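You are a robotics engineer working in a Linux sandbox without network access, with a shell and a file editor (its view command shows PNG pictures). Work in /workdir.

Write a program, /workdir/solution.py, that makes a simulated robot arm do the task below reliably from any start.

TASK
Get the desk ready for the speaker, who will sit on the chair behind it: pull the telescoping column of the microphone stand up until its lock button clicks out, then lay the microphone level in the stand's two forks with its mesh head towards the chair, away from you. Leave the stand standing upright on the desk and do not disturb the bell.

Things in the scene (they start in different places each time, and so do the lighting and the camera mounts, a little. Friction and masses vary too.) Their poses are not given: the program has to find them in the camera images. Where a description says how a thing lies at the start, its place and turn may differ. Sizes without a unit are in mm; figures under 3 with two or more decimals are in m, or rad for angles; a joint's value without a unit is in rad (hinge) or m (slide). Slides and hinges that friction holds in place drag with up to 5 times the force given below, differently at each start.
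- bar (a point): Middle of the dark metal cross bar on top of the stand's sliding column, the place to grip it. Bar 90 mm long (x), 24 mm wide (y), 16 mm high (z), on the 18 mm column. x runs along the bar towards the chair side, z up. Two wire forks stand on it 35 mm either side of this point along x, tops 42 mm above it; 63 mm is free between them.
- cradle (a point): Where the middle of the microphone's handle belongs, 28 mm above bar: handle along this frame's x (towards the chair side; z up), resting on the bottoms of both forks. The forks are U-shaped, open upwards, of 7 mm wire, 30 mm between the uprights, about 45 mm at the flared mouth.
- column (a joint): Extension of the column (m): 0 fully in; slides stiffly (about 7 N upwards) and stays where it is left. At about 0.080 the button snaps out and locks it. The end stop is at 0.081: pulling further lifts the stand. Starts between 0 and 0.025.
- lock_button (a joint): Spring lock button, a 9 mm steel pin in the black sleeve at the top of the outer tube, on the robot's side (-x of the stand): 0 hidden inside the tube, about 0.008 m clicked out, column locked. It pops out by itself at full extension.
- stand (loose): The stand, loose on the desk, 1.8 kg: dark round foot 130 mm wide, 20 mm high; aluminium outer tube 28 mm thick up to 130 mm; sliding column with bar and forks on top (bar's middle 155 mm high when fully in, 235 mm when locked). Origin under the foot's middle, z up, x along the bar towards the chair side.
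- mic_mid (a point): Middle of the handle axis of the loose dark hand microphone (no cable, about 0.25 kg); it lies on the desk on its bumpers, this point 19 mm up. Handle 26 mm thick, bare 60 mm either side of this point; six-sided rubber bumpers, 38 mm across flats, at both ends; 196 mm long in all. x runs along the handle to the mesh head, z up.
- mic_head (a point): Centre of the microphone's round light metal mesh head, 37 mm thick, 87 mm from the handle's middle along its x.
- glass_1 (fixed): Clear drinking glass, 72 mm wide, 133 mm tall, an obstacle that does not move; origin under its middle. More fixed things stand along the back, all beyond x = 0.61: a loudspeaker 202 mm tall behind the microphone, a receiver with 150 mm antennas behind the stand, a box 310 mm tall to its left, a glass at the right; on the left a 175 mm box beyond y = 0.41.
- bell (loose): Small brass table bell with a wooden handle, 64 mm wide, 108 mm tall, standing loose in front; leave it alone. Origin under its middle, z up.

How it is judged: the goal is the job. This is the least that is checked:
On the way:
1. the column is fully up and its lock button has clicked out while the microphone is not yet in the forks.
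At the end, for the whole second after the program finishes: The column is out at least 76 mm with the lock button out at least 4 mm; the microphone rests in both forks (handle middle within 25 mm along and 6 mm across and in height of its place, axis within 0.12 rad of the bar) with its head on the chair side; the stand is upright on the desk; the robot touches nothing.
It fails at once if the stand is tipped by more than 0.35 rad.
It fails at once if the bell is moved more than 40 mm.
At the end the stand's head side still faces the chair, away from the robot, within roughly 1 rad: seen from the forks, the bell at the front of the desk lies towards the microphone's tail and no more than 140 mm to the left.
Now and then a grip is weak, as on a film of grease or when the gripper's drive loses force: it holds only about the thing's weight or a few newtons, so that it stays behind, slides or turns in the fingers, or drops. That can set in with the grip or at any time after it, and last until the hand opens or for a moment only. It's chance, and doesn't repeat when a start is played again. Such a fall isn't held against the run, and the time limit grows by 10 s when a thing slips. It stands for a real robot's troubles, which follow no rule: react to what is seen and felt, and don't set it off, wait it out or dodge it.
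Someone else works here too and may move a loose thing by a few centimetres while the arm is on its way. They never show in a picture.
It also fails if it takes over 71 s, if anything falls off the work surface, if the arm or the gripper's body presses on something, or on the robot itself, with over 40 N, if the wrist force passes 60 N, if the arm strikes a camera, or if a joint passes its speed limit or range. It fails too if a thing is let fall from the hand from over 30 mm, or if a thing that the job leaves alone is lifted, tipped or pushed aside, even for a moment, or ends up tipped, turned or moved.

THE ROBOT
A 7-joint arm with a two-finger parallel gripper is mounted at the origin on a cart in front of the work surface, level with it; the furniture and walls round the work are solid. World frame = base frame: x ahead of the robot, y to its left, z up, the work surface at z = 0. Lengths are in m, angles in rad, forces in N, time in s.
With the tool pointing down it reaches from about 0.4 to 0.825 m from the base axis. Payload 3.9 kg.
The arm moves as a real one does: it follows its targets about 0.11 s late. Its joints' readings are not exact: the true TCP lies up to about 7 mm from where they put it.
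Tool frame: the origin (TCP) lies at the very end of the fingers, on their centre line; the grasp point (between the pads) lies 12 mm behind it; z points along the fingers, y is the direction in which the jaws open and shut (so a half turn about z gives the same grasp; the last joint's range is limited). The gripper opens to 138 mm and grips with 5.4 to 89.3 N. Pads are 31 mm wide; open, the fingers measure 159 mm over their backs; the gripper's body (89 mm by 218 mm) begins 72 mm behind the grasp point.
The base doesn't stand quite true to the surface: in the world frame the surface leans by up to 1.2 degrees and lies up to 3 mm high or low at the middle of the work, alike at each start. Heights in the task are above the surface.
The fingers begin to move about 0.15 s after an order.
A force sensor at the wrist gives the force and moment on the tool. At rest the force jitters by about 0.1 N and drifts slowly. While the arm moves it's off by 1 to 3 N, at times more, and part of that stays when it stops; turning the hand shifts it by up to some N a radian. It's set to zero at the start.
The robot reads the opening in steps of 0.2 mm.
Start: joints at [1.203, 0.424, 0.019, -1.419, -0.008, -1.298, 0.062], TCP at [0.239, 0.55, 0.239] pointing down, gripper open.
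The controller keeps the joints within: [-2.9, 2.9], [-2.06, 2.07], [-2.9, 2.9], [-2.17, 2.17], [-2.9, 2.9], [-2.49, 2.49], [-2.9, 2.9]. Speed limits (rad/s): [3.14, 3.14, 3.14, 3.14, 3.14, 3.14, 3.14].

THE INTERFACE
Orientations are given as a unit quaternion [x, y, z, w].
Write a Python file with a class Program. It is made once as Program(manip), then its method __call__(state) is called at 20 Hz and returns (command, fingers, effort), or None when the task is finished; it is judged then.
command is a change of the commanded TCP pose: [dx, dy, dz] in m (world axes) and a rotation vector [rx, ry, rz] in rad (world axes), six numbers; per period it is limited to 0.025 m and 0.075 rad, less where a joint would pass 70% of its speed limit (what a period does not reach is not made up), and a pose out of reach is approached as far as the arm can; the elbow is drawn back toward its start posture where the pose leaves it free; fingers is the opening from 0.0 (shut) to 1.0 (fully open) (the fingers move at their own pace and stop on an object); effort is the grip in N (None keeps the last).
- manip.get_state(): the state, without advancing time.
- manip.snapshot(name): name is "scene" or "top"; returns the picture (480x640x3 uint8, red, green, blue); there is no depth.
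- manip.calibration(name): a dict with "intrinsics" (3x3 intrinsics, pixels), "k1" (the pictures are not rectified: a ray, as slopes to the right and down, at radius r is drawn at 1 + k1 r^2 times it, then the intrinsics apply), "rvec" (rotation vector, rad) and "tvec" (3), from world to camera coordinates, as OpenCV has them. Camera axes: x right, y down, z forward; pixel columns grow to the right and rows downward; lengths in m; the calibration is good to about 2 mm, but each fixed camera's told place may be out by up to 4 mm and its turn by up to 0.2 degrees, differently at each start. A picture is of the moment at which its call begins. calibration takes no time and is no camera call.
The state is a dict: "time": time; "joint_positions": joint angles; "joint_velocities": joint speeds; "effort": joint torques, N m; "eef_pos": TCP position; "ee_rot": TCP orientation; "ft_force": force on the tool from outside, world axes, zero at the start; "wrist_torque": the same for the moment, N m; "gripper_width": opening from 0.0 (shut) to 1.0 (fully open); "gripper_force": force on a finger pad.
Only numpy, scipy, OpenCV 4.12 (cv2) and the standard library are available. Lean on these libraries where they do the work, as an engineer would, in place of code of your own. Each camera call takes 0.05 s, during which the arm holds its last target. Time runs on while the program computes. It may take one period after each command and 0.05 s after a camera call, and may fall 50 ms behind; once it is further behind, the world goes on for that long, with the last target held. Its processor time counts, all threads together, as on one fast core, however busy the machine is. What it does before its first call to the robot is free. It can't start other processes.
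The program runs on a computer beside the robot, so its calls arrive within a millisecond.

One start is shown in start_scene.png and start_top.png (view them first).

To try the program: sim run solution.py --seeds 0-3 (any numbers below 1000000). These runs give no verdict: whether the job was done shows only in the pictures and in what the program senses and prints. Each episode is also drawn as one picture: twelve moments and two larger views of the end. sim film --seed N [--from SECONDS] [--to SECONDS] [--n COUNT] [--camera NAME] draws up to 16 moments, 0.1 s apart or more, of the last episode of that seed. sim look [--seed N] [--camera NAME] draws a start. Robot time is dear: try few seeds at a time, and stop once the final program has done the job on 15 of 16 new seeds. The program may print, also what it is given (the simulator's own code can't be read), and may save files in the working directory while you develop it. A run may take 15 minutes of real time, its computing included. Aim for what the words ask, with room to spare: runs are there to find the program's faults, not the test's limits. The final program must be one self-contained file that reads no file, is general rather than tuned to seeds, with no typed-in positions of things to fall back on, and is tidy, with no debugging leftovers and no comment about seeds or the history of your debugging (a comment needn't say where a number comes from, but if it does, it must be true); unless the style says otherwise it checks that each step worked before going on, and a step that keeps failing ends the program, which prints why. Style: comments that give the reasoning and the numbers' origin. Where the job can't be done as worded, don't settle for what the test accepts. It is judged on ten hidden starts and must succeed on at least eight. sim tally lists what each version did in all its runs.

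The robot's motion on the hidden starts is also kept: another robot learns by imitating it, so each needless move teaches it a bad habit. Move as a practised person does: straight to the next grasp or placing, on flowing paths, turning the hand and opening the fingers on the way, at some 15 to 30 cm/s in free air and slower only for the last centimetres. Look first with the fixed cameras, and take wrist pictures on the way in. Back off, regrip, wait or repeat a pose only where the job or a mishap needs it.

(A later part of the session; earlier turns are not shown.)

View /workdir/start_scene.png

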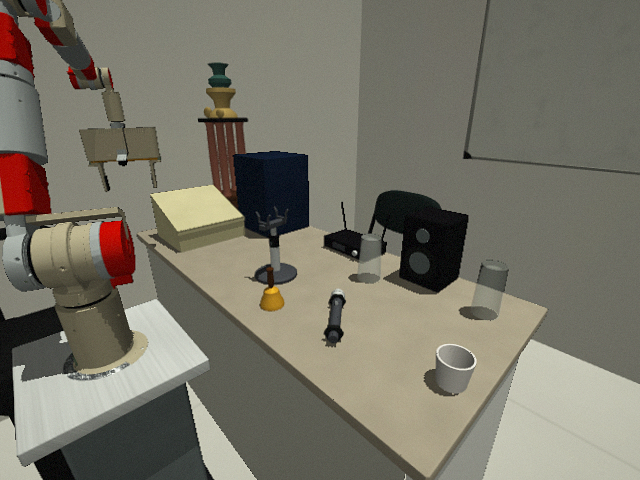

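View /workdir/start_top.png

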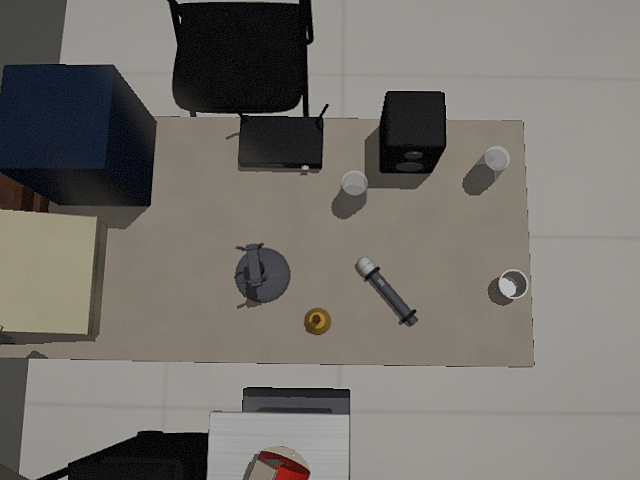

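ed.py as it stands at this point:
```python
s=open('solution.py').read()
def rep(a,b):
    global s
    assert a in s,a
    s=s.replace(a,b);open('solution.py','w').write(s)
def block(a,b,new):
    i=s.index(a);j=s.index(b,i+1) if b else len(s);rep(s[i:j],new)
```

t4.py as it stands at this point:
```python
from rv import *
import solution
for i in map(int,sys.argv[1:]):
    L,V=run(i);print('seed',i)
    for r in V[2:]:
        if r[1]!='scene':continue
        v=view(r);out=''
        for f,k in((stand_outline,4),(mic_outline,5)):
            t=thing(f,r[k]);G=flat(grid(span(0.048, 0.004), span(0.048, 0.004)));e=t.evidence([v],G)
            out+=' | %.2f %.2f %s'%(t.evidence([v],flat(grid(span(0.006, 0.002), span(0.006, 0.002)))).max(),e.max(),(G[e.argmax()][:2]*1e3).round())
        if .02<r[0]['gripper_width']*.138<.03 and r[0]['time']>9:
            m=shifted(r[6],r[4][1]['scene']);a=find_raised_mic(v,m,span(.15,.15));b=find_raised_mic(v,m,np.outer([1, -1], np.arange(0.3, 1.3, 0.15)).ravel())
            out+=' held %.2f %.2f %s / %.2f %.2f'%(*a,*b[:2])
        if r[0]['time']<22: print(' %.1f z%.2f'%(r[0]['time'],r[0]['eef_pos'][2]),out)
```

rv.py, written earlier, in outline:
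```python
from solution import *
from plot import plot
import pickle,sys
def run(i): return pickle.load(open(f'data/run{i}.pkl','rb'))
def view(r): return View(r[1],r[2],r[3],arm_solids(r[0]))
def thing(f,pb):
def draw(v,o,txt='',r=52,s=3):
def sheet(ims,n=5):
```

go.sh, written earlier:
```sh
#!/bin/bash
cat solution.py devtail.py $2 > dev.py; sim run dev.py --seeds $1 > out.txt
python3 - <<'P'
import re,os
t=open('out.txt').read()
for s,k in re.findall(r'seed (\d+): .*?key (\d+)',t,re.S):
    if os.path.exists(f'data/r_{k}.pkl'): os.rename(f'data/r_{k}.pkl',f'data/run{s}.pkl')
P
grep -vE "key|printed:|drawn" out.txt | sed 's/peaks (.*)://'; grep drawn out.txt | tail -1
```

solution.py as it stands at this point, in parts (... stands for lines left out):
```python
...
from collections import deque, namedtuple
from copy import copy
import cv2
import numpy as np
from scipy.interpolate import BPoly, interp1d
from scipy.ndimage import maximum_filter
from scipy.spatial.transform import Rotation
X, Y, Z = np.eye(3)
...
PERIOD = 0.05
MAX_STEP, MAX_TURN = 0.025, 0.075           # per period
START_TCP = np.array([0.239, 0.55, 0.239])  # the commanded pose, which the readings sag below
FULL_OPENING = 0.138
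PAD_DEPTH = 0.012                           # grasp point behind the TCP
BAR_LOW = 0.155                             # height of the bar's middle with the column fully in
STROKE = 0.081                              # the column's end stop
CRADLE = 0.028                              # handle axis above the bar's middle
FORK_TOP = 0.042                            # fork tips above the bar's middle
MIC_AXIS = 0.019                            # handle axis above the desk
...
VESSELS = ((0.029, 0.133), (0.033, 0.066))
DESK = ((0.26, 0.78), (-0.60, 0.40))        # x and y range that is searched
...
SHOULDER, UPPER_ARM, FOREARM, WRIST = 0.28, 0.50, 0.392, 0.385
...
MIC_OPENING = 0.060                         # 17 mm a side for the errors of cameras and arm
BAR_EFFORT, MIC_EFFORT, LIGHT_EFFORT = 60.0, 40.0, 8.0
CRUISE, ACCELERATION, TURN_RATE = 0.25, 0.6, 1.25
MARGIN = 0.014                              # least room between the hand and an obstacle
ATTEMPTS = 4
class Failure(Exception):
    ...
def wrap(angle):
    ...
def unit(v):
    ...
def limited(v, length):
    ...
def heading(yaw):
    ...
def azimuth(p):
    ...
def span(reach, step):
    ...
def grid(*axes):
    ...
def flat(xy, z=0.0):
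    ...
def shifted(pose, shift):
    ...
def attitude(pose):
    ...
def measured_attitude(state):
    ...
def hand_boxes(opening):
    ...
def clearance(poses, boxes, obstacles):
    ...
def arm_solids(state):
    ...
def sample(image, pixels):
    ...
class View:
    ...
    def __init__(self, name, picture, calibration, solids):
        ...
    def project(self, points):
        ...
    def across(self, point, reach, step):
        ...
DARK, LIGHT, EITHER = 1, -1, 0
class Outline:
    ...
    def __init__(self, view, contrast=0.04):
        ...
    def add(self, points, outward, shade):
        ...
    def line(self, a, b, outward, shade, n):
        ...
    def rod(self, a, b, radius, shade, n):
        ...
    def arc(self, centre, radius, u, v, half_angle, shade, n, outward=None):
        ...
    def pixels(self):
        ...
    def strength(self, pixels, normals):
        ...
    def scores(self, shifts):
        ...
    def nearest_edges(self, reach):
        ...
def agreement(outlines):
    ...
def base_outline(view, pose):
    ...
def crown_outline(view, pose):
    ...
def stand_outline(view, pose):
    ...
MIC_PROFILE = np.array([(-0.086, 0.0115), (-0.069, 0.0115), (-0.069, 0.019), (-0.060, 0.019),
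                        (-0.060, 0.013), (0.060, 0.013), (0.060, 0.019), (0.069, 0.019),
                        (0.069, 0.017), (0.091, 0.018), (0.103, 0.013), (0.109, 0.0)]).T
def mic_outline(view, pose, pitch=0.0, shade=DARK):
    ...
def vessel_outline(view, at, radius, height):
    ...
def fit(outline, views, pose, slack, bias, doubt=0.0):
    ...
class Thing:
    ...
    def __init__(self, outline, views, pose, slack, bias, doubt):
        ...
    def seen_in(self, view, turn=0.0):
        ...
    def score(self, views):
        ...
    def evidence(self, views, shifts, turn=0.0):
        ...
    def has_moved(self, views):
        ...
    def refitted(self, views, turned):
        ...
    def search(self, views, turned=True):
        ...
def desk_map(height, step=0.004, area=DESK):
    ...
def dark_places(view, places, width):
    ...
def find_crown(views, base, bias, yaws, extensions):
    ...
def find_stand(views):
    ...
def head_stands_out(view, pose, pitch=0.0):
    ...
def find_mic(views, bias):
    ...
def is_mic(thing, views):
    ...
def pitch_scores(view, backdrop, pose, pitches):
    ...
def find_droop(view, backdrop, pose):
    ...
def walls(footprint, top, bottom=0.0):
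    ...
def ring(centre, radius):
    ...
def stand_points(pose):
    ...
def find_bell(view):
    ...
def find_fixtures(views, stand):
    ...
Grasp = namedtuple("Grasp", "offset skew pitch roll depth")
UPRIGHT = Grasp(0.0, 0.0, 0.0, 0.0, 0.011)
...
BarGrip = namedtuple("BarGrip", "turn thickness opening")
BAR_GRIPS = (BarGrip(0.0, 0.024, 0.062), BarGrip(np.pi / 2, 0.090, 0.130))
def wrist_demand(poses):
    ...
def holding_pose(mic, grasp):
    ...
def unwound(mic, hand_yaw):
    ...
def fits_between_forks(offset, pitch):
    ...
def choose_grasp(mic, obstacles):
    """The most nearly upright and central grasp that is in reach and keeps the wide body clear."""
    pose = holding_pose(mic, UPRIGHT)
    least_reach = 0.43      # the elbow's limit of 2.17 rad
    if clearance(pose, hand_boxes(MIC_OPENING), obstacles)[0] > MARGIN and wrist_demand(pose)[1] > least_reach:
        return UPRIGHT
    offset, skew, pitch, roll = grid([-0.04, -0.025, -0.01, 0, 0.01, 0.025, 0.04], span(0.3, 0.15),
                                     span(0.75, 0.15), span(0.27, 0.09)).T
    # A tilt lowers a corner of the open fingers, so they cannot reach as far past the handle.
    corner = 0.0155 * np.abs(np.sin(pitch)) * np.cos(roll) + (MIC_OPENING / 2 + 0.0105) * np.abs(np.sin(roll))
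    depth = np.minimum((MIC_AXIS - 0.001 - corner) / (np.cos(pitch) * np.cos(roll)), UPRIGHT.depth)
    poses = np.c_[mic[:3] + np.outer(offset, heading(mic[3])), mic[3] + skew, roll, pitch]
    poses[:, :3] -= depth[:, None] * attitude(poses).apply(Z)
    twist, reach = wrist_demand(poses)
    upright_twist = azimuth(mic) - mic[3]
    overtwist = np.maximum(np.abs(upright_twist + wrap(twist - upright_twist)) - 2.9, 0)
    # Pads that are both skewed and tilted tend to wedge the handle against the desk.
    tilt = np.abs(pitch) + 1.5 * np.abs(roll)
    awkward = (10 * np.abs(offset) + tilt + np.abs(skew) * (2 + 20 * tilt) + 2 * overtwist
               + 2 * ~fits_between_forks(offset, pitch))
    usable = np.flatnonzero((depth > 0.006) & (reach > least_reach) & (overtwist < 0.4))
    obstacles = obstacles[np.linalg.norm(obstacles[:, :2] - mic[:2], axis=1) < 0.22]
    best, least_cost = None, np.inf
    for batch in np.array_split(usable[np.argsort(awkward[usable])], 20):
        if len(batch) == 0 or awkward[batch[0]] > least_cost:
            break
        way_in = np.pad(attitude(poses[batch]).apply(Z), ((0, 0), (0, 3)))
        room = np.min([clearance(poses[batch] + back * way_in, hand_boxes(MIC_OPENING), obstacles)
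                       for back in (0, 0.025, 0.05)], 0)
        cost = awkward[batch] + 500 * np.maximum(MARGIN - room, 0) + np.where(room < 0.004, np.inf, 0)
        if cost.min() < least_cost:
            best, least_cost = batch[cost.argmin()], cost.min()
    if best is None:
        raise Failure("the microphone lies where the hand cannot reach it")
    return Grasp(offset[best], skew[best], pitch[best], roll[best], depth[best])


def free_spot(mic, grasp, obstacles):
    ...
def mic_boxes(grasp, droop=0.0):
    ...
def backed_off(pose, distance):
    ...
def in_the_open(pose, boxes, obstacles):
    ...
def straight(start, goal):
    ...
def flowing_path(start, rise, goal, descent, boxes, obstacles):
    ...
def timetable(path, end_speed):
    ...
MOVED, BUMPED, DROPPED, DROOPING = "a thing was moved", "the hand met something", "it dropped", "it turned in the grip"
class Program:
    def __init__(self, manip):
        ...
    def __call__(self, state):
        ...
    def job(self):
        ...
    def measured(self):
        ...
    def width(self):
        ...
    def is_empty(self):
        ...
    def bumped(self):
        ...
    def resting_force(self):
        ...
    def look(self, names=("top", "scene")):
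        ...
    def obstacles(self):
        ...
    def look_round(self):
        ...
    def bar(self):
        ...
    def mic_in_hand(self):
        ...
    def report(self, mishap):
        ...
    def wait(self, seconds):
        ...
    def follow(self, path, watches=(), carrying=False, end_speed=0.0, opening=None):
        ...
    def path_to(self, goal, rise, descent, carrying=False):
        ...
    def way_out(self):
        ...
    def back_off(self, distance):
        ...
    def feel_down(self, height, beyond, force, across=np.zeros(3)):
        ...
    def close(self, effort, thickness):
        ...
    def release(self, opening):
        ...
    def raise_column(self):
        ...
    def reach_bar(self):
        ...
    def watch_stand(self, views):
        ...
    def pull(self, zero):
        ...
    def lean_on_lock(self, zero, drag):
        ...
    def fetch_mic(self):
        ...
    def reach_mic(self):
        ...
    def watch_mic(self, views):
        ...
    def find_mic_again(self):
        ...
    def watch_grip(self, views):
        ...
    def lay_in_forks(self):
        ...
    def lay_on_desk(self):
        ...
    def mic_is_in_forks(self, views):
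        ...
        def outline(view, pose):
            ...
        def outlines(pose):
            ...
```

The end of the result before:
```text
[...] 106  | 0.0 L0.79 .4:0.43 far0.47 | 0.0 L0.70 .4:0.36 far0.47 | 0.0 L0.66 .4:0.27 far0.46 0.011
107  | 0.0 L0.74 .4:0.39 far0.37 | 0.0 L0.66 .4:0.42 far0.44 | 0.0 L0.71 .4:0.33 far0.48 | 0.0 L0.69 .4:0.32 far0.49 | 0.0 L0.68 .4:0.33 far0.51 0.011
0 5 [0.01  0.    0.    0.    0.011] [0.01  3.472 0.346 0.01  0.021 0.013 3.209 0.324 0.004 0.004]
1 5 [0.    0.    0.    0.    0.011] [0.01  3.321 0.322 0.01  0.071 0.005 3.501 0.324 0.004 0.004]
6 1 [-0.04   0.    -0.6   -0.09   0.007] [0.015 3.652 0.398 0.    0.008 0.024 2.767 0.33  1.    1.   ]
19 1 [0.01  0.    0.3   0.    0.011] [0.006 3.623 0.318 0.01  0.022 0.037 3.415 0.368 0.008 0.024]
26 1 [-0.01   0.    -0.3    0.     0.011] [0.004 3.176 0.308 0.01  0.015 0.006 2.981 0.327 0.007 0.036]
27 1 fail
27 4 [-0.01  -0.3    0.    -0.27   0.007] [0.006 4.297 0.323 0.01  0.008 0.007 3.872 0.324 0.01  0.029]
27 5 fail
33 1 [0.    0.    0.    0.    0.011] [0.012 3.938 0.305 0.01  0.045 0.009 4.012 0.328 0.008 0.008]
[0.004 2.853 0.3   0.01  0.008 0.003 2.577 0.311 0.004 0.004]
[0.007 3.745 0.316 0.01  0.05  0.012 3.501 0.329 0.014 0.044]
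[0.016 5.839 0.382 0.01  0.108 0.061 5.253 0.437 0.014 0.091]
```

```bash
cd /workdir; export OMP_NUM_THREADS=1; python3 - <<'E'
from ed import *
rep("for back in (0, 0.025, 0.05)]","for back in (0, 0.025, 0.06, 0.11)]")
E
cat > inj_a.py <<'E'
_Q=Program
class Program(_Q):
    n=0;k=0;j=0
    def reach_bar(s):
        if not s.k: s.k=1;s.stand.pose[:2]+=[.018,.022]
        return (yield from super().reach_bar())
    def lay_in_forks(s):
        if not s.j: s.j=1;s.stand.pose[:2]+=[-.012,-.022]
        return (yield from super().lay_in_forks())
    def pull(s,z):
        s.n+=1;g=super().pull(z);i=0
        while True:
            try: next(g)
            except StopIteration as e: return e.value
            i+=1
            if s.n==1 and i==12: s.effort=5.4
            if s.n==1 and i==14: s.opening=.026
            yield
E
for z in b:0.14 c:0.26; do cat > inj_${z%:*}.py <<E
_Q=Program
class Program(_Q):
    n=0
    def __call__(s,st):
        r=super().__call__(st)
        if r and st['time']>9 and s.opening==0 and (st['eef_pos'][2]>${z#*:} or s.n) and s.n<4:
            s.n+=1;return r[0],.25,r[2]
        return r
E
done
cat > inj_d.py <<'E'
_Q=Program
class Program(_Q):
    n=0;k=0
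    def reach_mic(s):
        yield from super().reach_mic()
        if not s.k:
            s.k=1
            yield from s.follow(straight(s.target,shifted(s.target,-.012*heading(s.target[3]))));s.grasp=s.grasp._replace(offset=-.01)
            g=s.target.copy();g[5]=-.55;g[2]+=.005
            g[:3]+=-.005*heading(g[3])*-1
            yield from s.follow(straight(s.target,g))
            yield from s.close(40,.026)
            yield from s.follow(straight(s.target,shifted(s.target,.06*Z)))
            g=s.target.copy();g[5]=0
            yield from s.follow(straight(s.target,g))
E
./go.sh 101 inj_a.py; ./go.sh 106,107 inj_b.py; ./go.sh 100,103,104 inj_c.py; ./go.sh 102 inj_d.py
```

```text
seed 101: ran (20.41 s, 1.26 s of it while the program computed)
   {'wrist_N': 19.24, 'joint_speed': 0.47}
    3.1 s: on the way to the bar a thing was moved
      6.1 pull ext0 17.2 end 72.3 drag None; 6.2 s: the column is not locked yet; gripping it again
      8.3 pull ext0 45.2 end 84.2 drag 16.5; lock True lifted 4.3
      12.9 at mic [ 0.3946 -0.152   0.0187  1.0768] [ 0.     0.    -0.15   0.     0.011] felt [-0.      0.0018 -0.0012  0.0026]
    14.9 s: on the way to the forks a thing was moved
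      17.9 feel True dz 1.2 xy [ 1.1 -0.2] give [0. 0.]
      in forks True ag 0.83 [ 4.3  3.2 -2.7] yaw -0.015 pitch -0.006
    The column is locked and the microphone lies in the forks.
1 run
seed 101 drawn, picture: /workdir/pics/film_67_101.png
seed 106: ran (22.68 s, 1.93 s of it while the program computed)
   {'wrist_N': 19.93, 'joint_speed': 0.23}
      6.0 pull ext0 18.0 end 82.3 drag 16.1; lock True lifted 4.4
      10.3 at mic [ 0.493  -0.3108  0.0187 -0.1185] [0.    0.    0.    0.    0.011] felt [-0.0011  0.006  -0.0038  0.0007]
    12.8 s: picking the microphone up again: it dropped
      16.2 at mic [ 0.4853 -0.1391  0.0194  0.0881] [0.    0.    0.    0.    0.011] felt [-0.0011  0.006  -0.0038  0.0007]
      20.2 feel True dz 1.3 xy [ 0.1 -0.2] give [0. 0.]
      in forks True ag 0.78 [ 4.4  1.3 -4.1] yaw -0.004 pitch 0.002
    The column is locked and the microphone lies in the forks.
seed 107: ran (22.52 s, 1.62 s of it while the program computed)
   {'wrist_N': 21.15, 'joint_speed': 0.21}
      5.5 pull ext0 22.6 end 82.5 drag 15.9; lock True lifted 4.5
      10.0 at mic [ 0.4149 -0.2828  0.0194 -0.8417] [0.    0.    0.    0.    0.011] felt [-0.0024  0.0053 -0.0032  0.0019]
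    12.5 s: picking the microphone up again: it dropped
      15.7 at mic [ 0.4526 -0.2413  0.0188  0.0936] [0.    0.    0.    0.    0.011] felt [-0.0024  0.0053 -0.0032  0.0019]
      20.0 feel True dz 1.1 xy [0.2 0.1] give [0. 0.]
      in forks True ag 0.83 [ 1.8  1.1 -1.9] yaw -0.002 pitch -0.011
    The column is locked and the microphone lies in the forks.
2 run
seed 107 drawn, picture: /workdir/pics/film_69_107.png
seed 100: ran (37.07 s, 2.32 s of it while the program computed)
   {'wrist_N': 18.4, 'joint_speed': 0.56}
      5.6 pull ext0 19.0 end 83.2 drag 15.6; lock True lifted 4.5
      10.6 feel True dz 1.1 xy [0.7 0.4] give [0. 0.]
      10.6 at mic [ 0.52   -0.1874  0.017   2.1864] [0.04  0.    0.3   0.    0.011] felt [ 0.0033  0.0074 -0.0034  0.0045]
      13.2 feel True dz -0.4 xy [0.7 0.2] give [0. 0.]
    13.4 s: picking the microphone up again: it lay too close to something for a grip that fits the forks
    15.5 s: on the way to the microphone a thing was moved
      16.1 at mic [ 0.4891 -0.3094  0.0185  2.23  ] [0.    0.    0.    0.    0.011] felt [ 0.0033  0.0074 -0.0034  0.0045]
      in forks False ag 0.33 [-27.2  -1.4  -5.4] yaw 0.062 pitch -0.003
    20.8 s: picking the microphone up again: it dropped
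      25.1 feel False dz -0.3 xy [0.4 0.3] give [0. 0.]
      25.1 at mic [ 0.3955 -0.038   0.0214 -0.5278] [ 0.04   0.     0.15  -0.09   0.011] felt [ 0.0033  0.0074 -0.0034  0.0045]
      28.3 feel True dz 0.4 xy [0.4 0.3] give [0. 0.]
    28.6 s: picking the microphone up again: it lay too close to something for a grip that fits the forks
      30.6 at mic [ 0.48   -0.0431  0.0191 -0.5457] [0.    0.    0.    0.    0.011] felt [ 0.0033  0.0074 -0.0034  0.0045]
      34.5 feel True dz -0.0 xy [0.1 0.4] give [0. 0.]
      in forks True ag 0.77 [-0.5 -0.8 -2. ] yaw -0.001 pitch -0.004
    The column is locked and the microphone lies in the forks.
seed 103: ran (28.37 s, 2.02 s of it while the program computed)
   {'wrist_N': 18.94, 'joint_speed': 0.37}; upsets: ['mic was moved 18 mm at 8.6 s']
      5.8 pull ext0 4.9 end 82.7 drag 15.5; lock True lifted 4.5
    9.0 s: on the way to the microphone a thing was moved
      10.9 at mic [ 0.4871 -0.2695  0.0189  0.8784] [0.    0.    0.    0.    0.011] felt [-0.0006 -0.0016 -0.0029  0.0012]
      in forks False ag 0.33 [24.5  0.4 -0.8] yaw 0.012 pitch 0.060
    14.8 s: picking the microphone up again: it dropped
      20.5 at mic [ 0.477  -0.3067  0.0191 -3.0519] [0.    0.    0.    0.    0.011] felt [-0.0006 -0.0016 -0.0029  0.0012]
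      25.9 feel True dz 1.8 xy [ 1.2 -0.4] give [ 0.3 -0.7]
      in forks True ag 0.78 [-3.9  0.2 -0.2] yaw 0.001 pitch -0.008
    The column is locked and the microphone lies in the forks.
seed 104: ran (19.18 s, 1.88 s of it while the program computed)
   {'wrist_N': 19.08, 'joint_speed': 0.52}
      5.9 pull ext0 6.7 end 83.8 drag 15.9; lock True lifted 5.0
      11.5 at mic [ 0.5057 -0.2499  0.0191  2.6617] [0.    0.    0.    0.    0.011] felt [ 0.0006  0.0031 -0.0032 -0.0032]
      in forks False ag 0.38 [-7.9 -0.6  0.7] yaw -0.041 pitch 0.087
    16.3 s: picking the microphone up again: it dropped
    Giving up: the microphone lies where the hand cannot reach it.
3 run
seed 104 drawn, picture: /workdir/pics/film_72_104.png
seed 102: ran (27.11 s, 1.01 s of it while the program computed)
   {'wrist_N': 25.5, 'joint_speed': 0.68}; upsets: ['mic was moved 26 mm at 9.0 s']
      6.2 pull ext0 5.0 end 83.3 drag 15.6; lock True lifted 4.4
    9.9 s: on the way to the microphone a thing was moved
      11.3 at mic [ 0.4509 -0.1907  0.0193 -0.8028] [0.    0.    0.    0.    0.011] felt [-0.0014  0.0005 -0.0034  0.0014]
      18.7 feel True dz -0.2 xy [-3.5  4. ] give [0. 0.]
    19.0 s: picking the microphone up again: it turned in the grip
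      20.8 at mic [ 0.5499 -0.1231  0.0191 -0.4813] [0.    0.    0.    0.    0.011] felt [-0.0014  0.0005 -0.0034  0.0014]
      24.6 feel True dz -1.5 xy [-2.9  2.6] give [0. 0.]
      in forks True ag 0.80 [ 3.8  1.2 -1.1] yaw -0.024 pitch -0.003
    The column is locked and the microphone lies in the forks.
1 run
seed 102 drawn, picture: /workdir/pics/film_73_102.png
```

View /workdir/pics/film_72_104.png

```bash
cd /workdir; export OMP_NUM_THREADS=1; sim tally | tail -8;  python3 t4.py 100 | grep -E " (13|14|15)\."; python3 - <<'E'
from rv import *
plots([101,106,103,102],3,22)
for r in run(100)[1]:
    if 13<r[0]['time']<16: print(r[0]['time'],r[5][0])
E
```

View /workdir/pics/p.png

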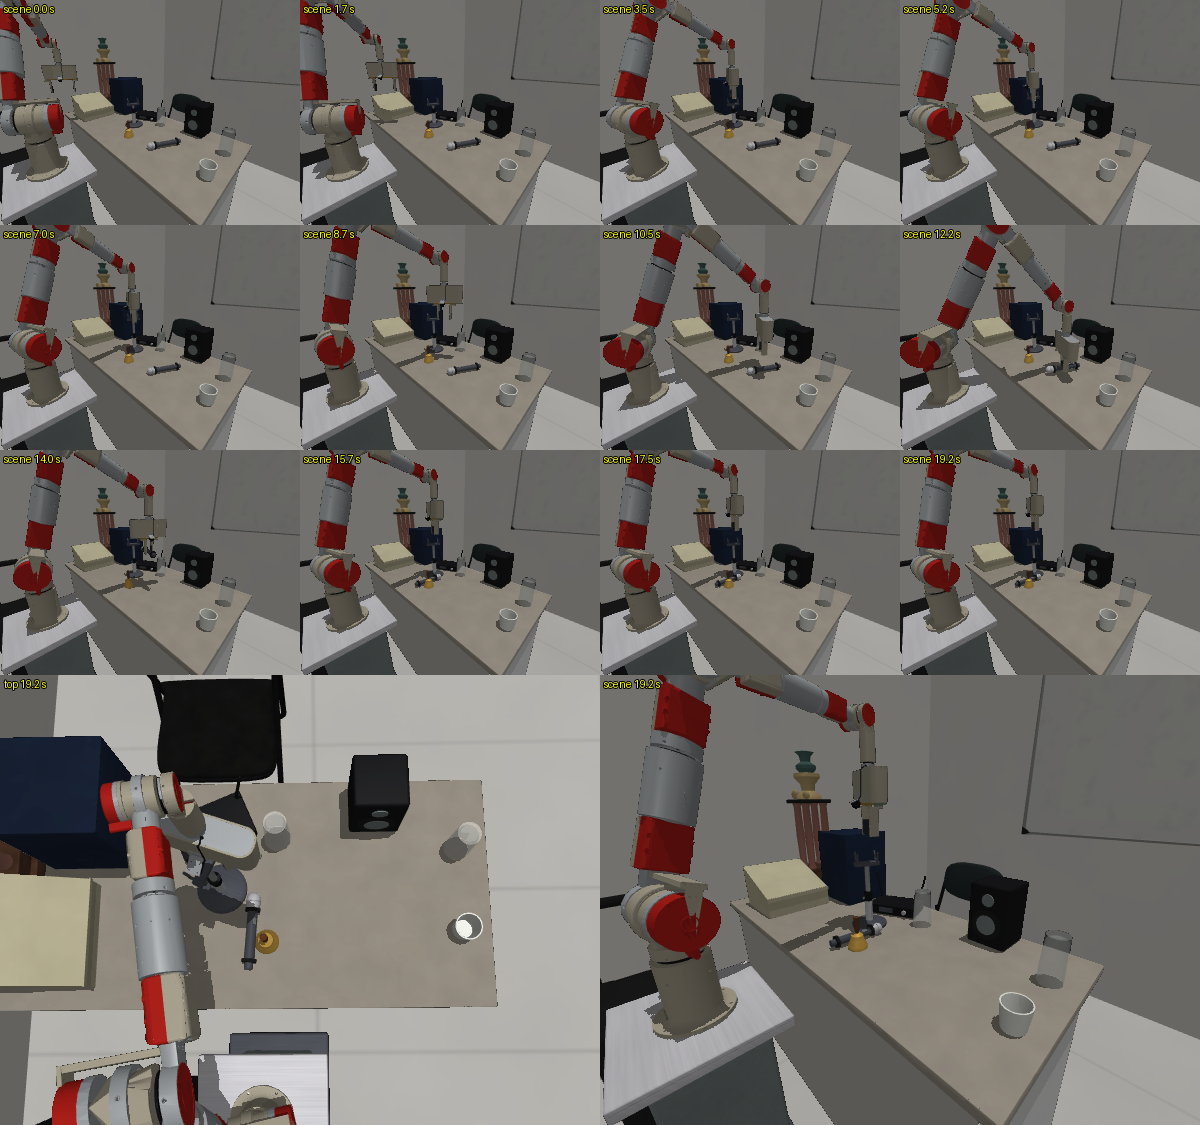

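```text
version 8, dev.py: 4 runs, on seeds 6,13,19,27; peak wrist force 36 N, highest fall 0 mm, largest shift of a thing to be left alone 0 mm
version 9, dev.py: 3 runs, on seeds 6,13,27; peak wrist force 20 N, highest fall 0 mm, largest shift of a thing to be left alone 0 mm
version 10, dev.py: 8 runs, on seeds 100-107; peak wrist force 20 N, highest fall 0 mm, largest shift of a thing to be left alone 0 mm
version 11, dev.py: 1 runs, on seeds 101; peak wrist force 19 N, highest fall 0 mm, largest shift of a thing to be left alone 0 mm
version 12, dev.py: 2 runs, on seeds 106-107; peak wrist force 21 N, highest fall 141 mm, largest shift of a thing to be left alone 7 mm
version 13, dev.py: 3 runs, on seeds 100,103-104; peak wrist force 19 N, highest fall 235 mm, largest shift of a thing to be left alone 18 mm
version 14, dev.py: 1 runs, on seeds 102; peak wrist force 26 N, highest fall 0 mm, largest shift of a thing to be left alone 0 mm
The program as it stands hasn't run.
 13.5 z0.01  | 0.84 0.83 [0. 0.] | 0.68 0.68 [-4. -4.]
 14.1 z0.03  | 0.83 0.83 [0. 0.] | 0.73 0.76 [16. 12.]
 14.7 z0.06  | 0.83 0.83 [0. 0.] | 0.84 0.85 [16. 12.]
 15.2 z0.05  | 0.84 0.84 [0. 0.] | 0.78 0.84 [16. 12.]
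 15.6 z0.02  | 0.84 0.84 [0. 0.] | 0.79 0.76 [16. 12.]
13.5 [ 0.5   -0.3    0.019  2.16 ]
13.5 [ 0.5   -0.3    0.019  2.16 ]
14.1083 [ 0.489 -0.309  0.019  2.243]
14.6583 [ 0.489 -0.309  0.019  2.243]
15.1583 [ 0.489 -0.309  0.019  2.243]
15.5583 [ 0.489 -0.309  0.019  2.243]
15.5583 [ 0.489 -0.309  0.019  2.243]
Traceback (most recent call last):
  File "/workdir/t4.py", line 12, in <module>
    m=shifted(r[6],r[4][1]['scene']);a=find_raised_mic(v,m,span(.15,.15));b=find_raised_mic(v,m,np.outer([1, -1], np.arange(0.3, 1.3, 0.15)).ravel())
                                       ^^^^^^^^^^^^^^^
NameError: name 'find_raised_mic' is not defined
```

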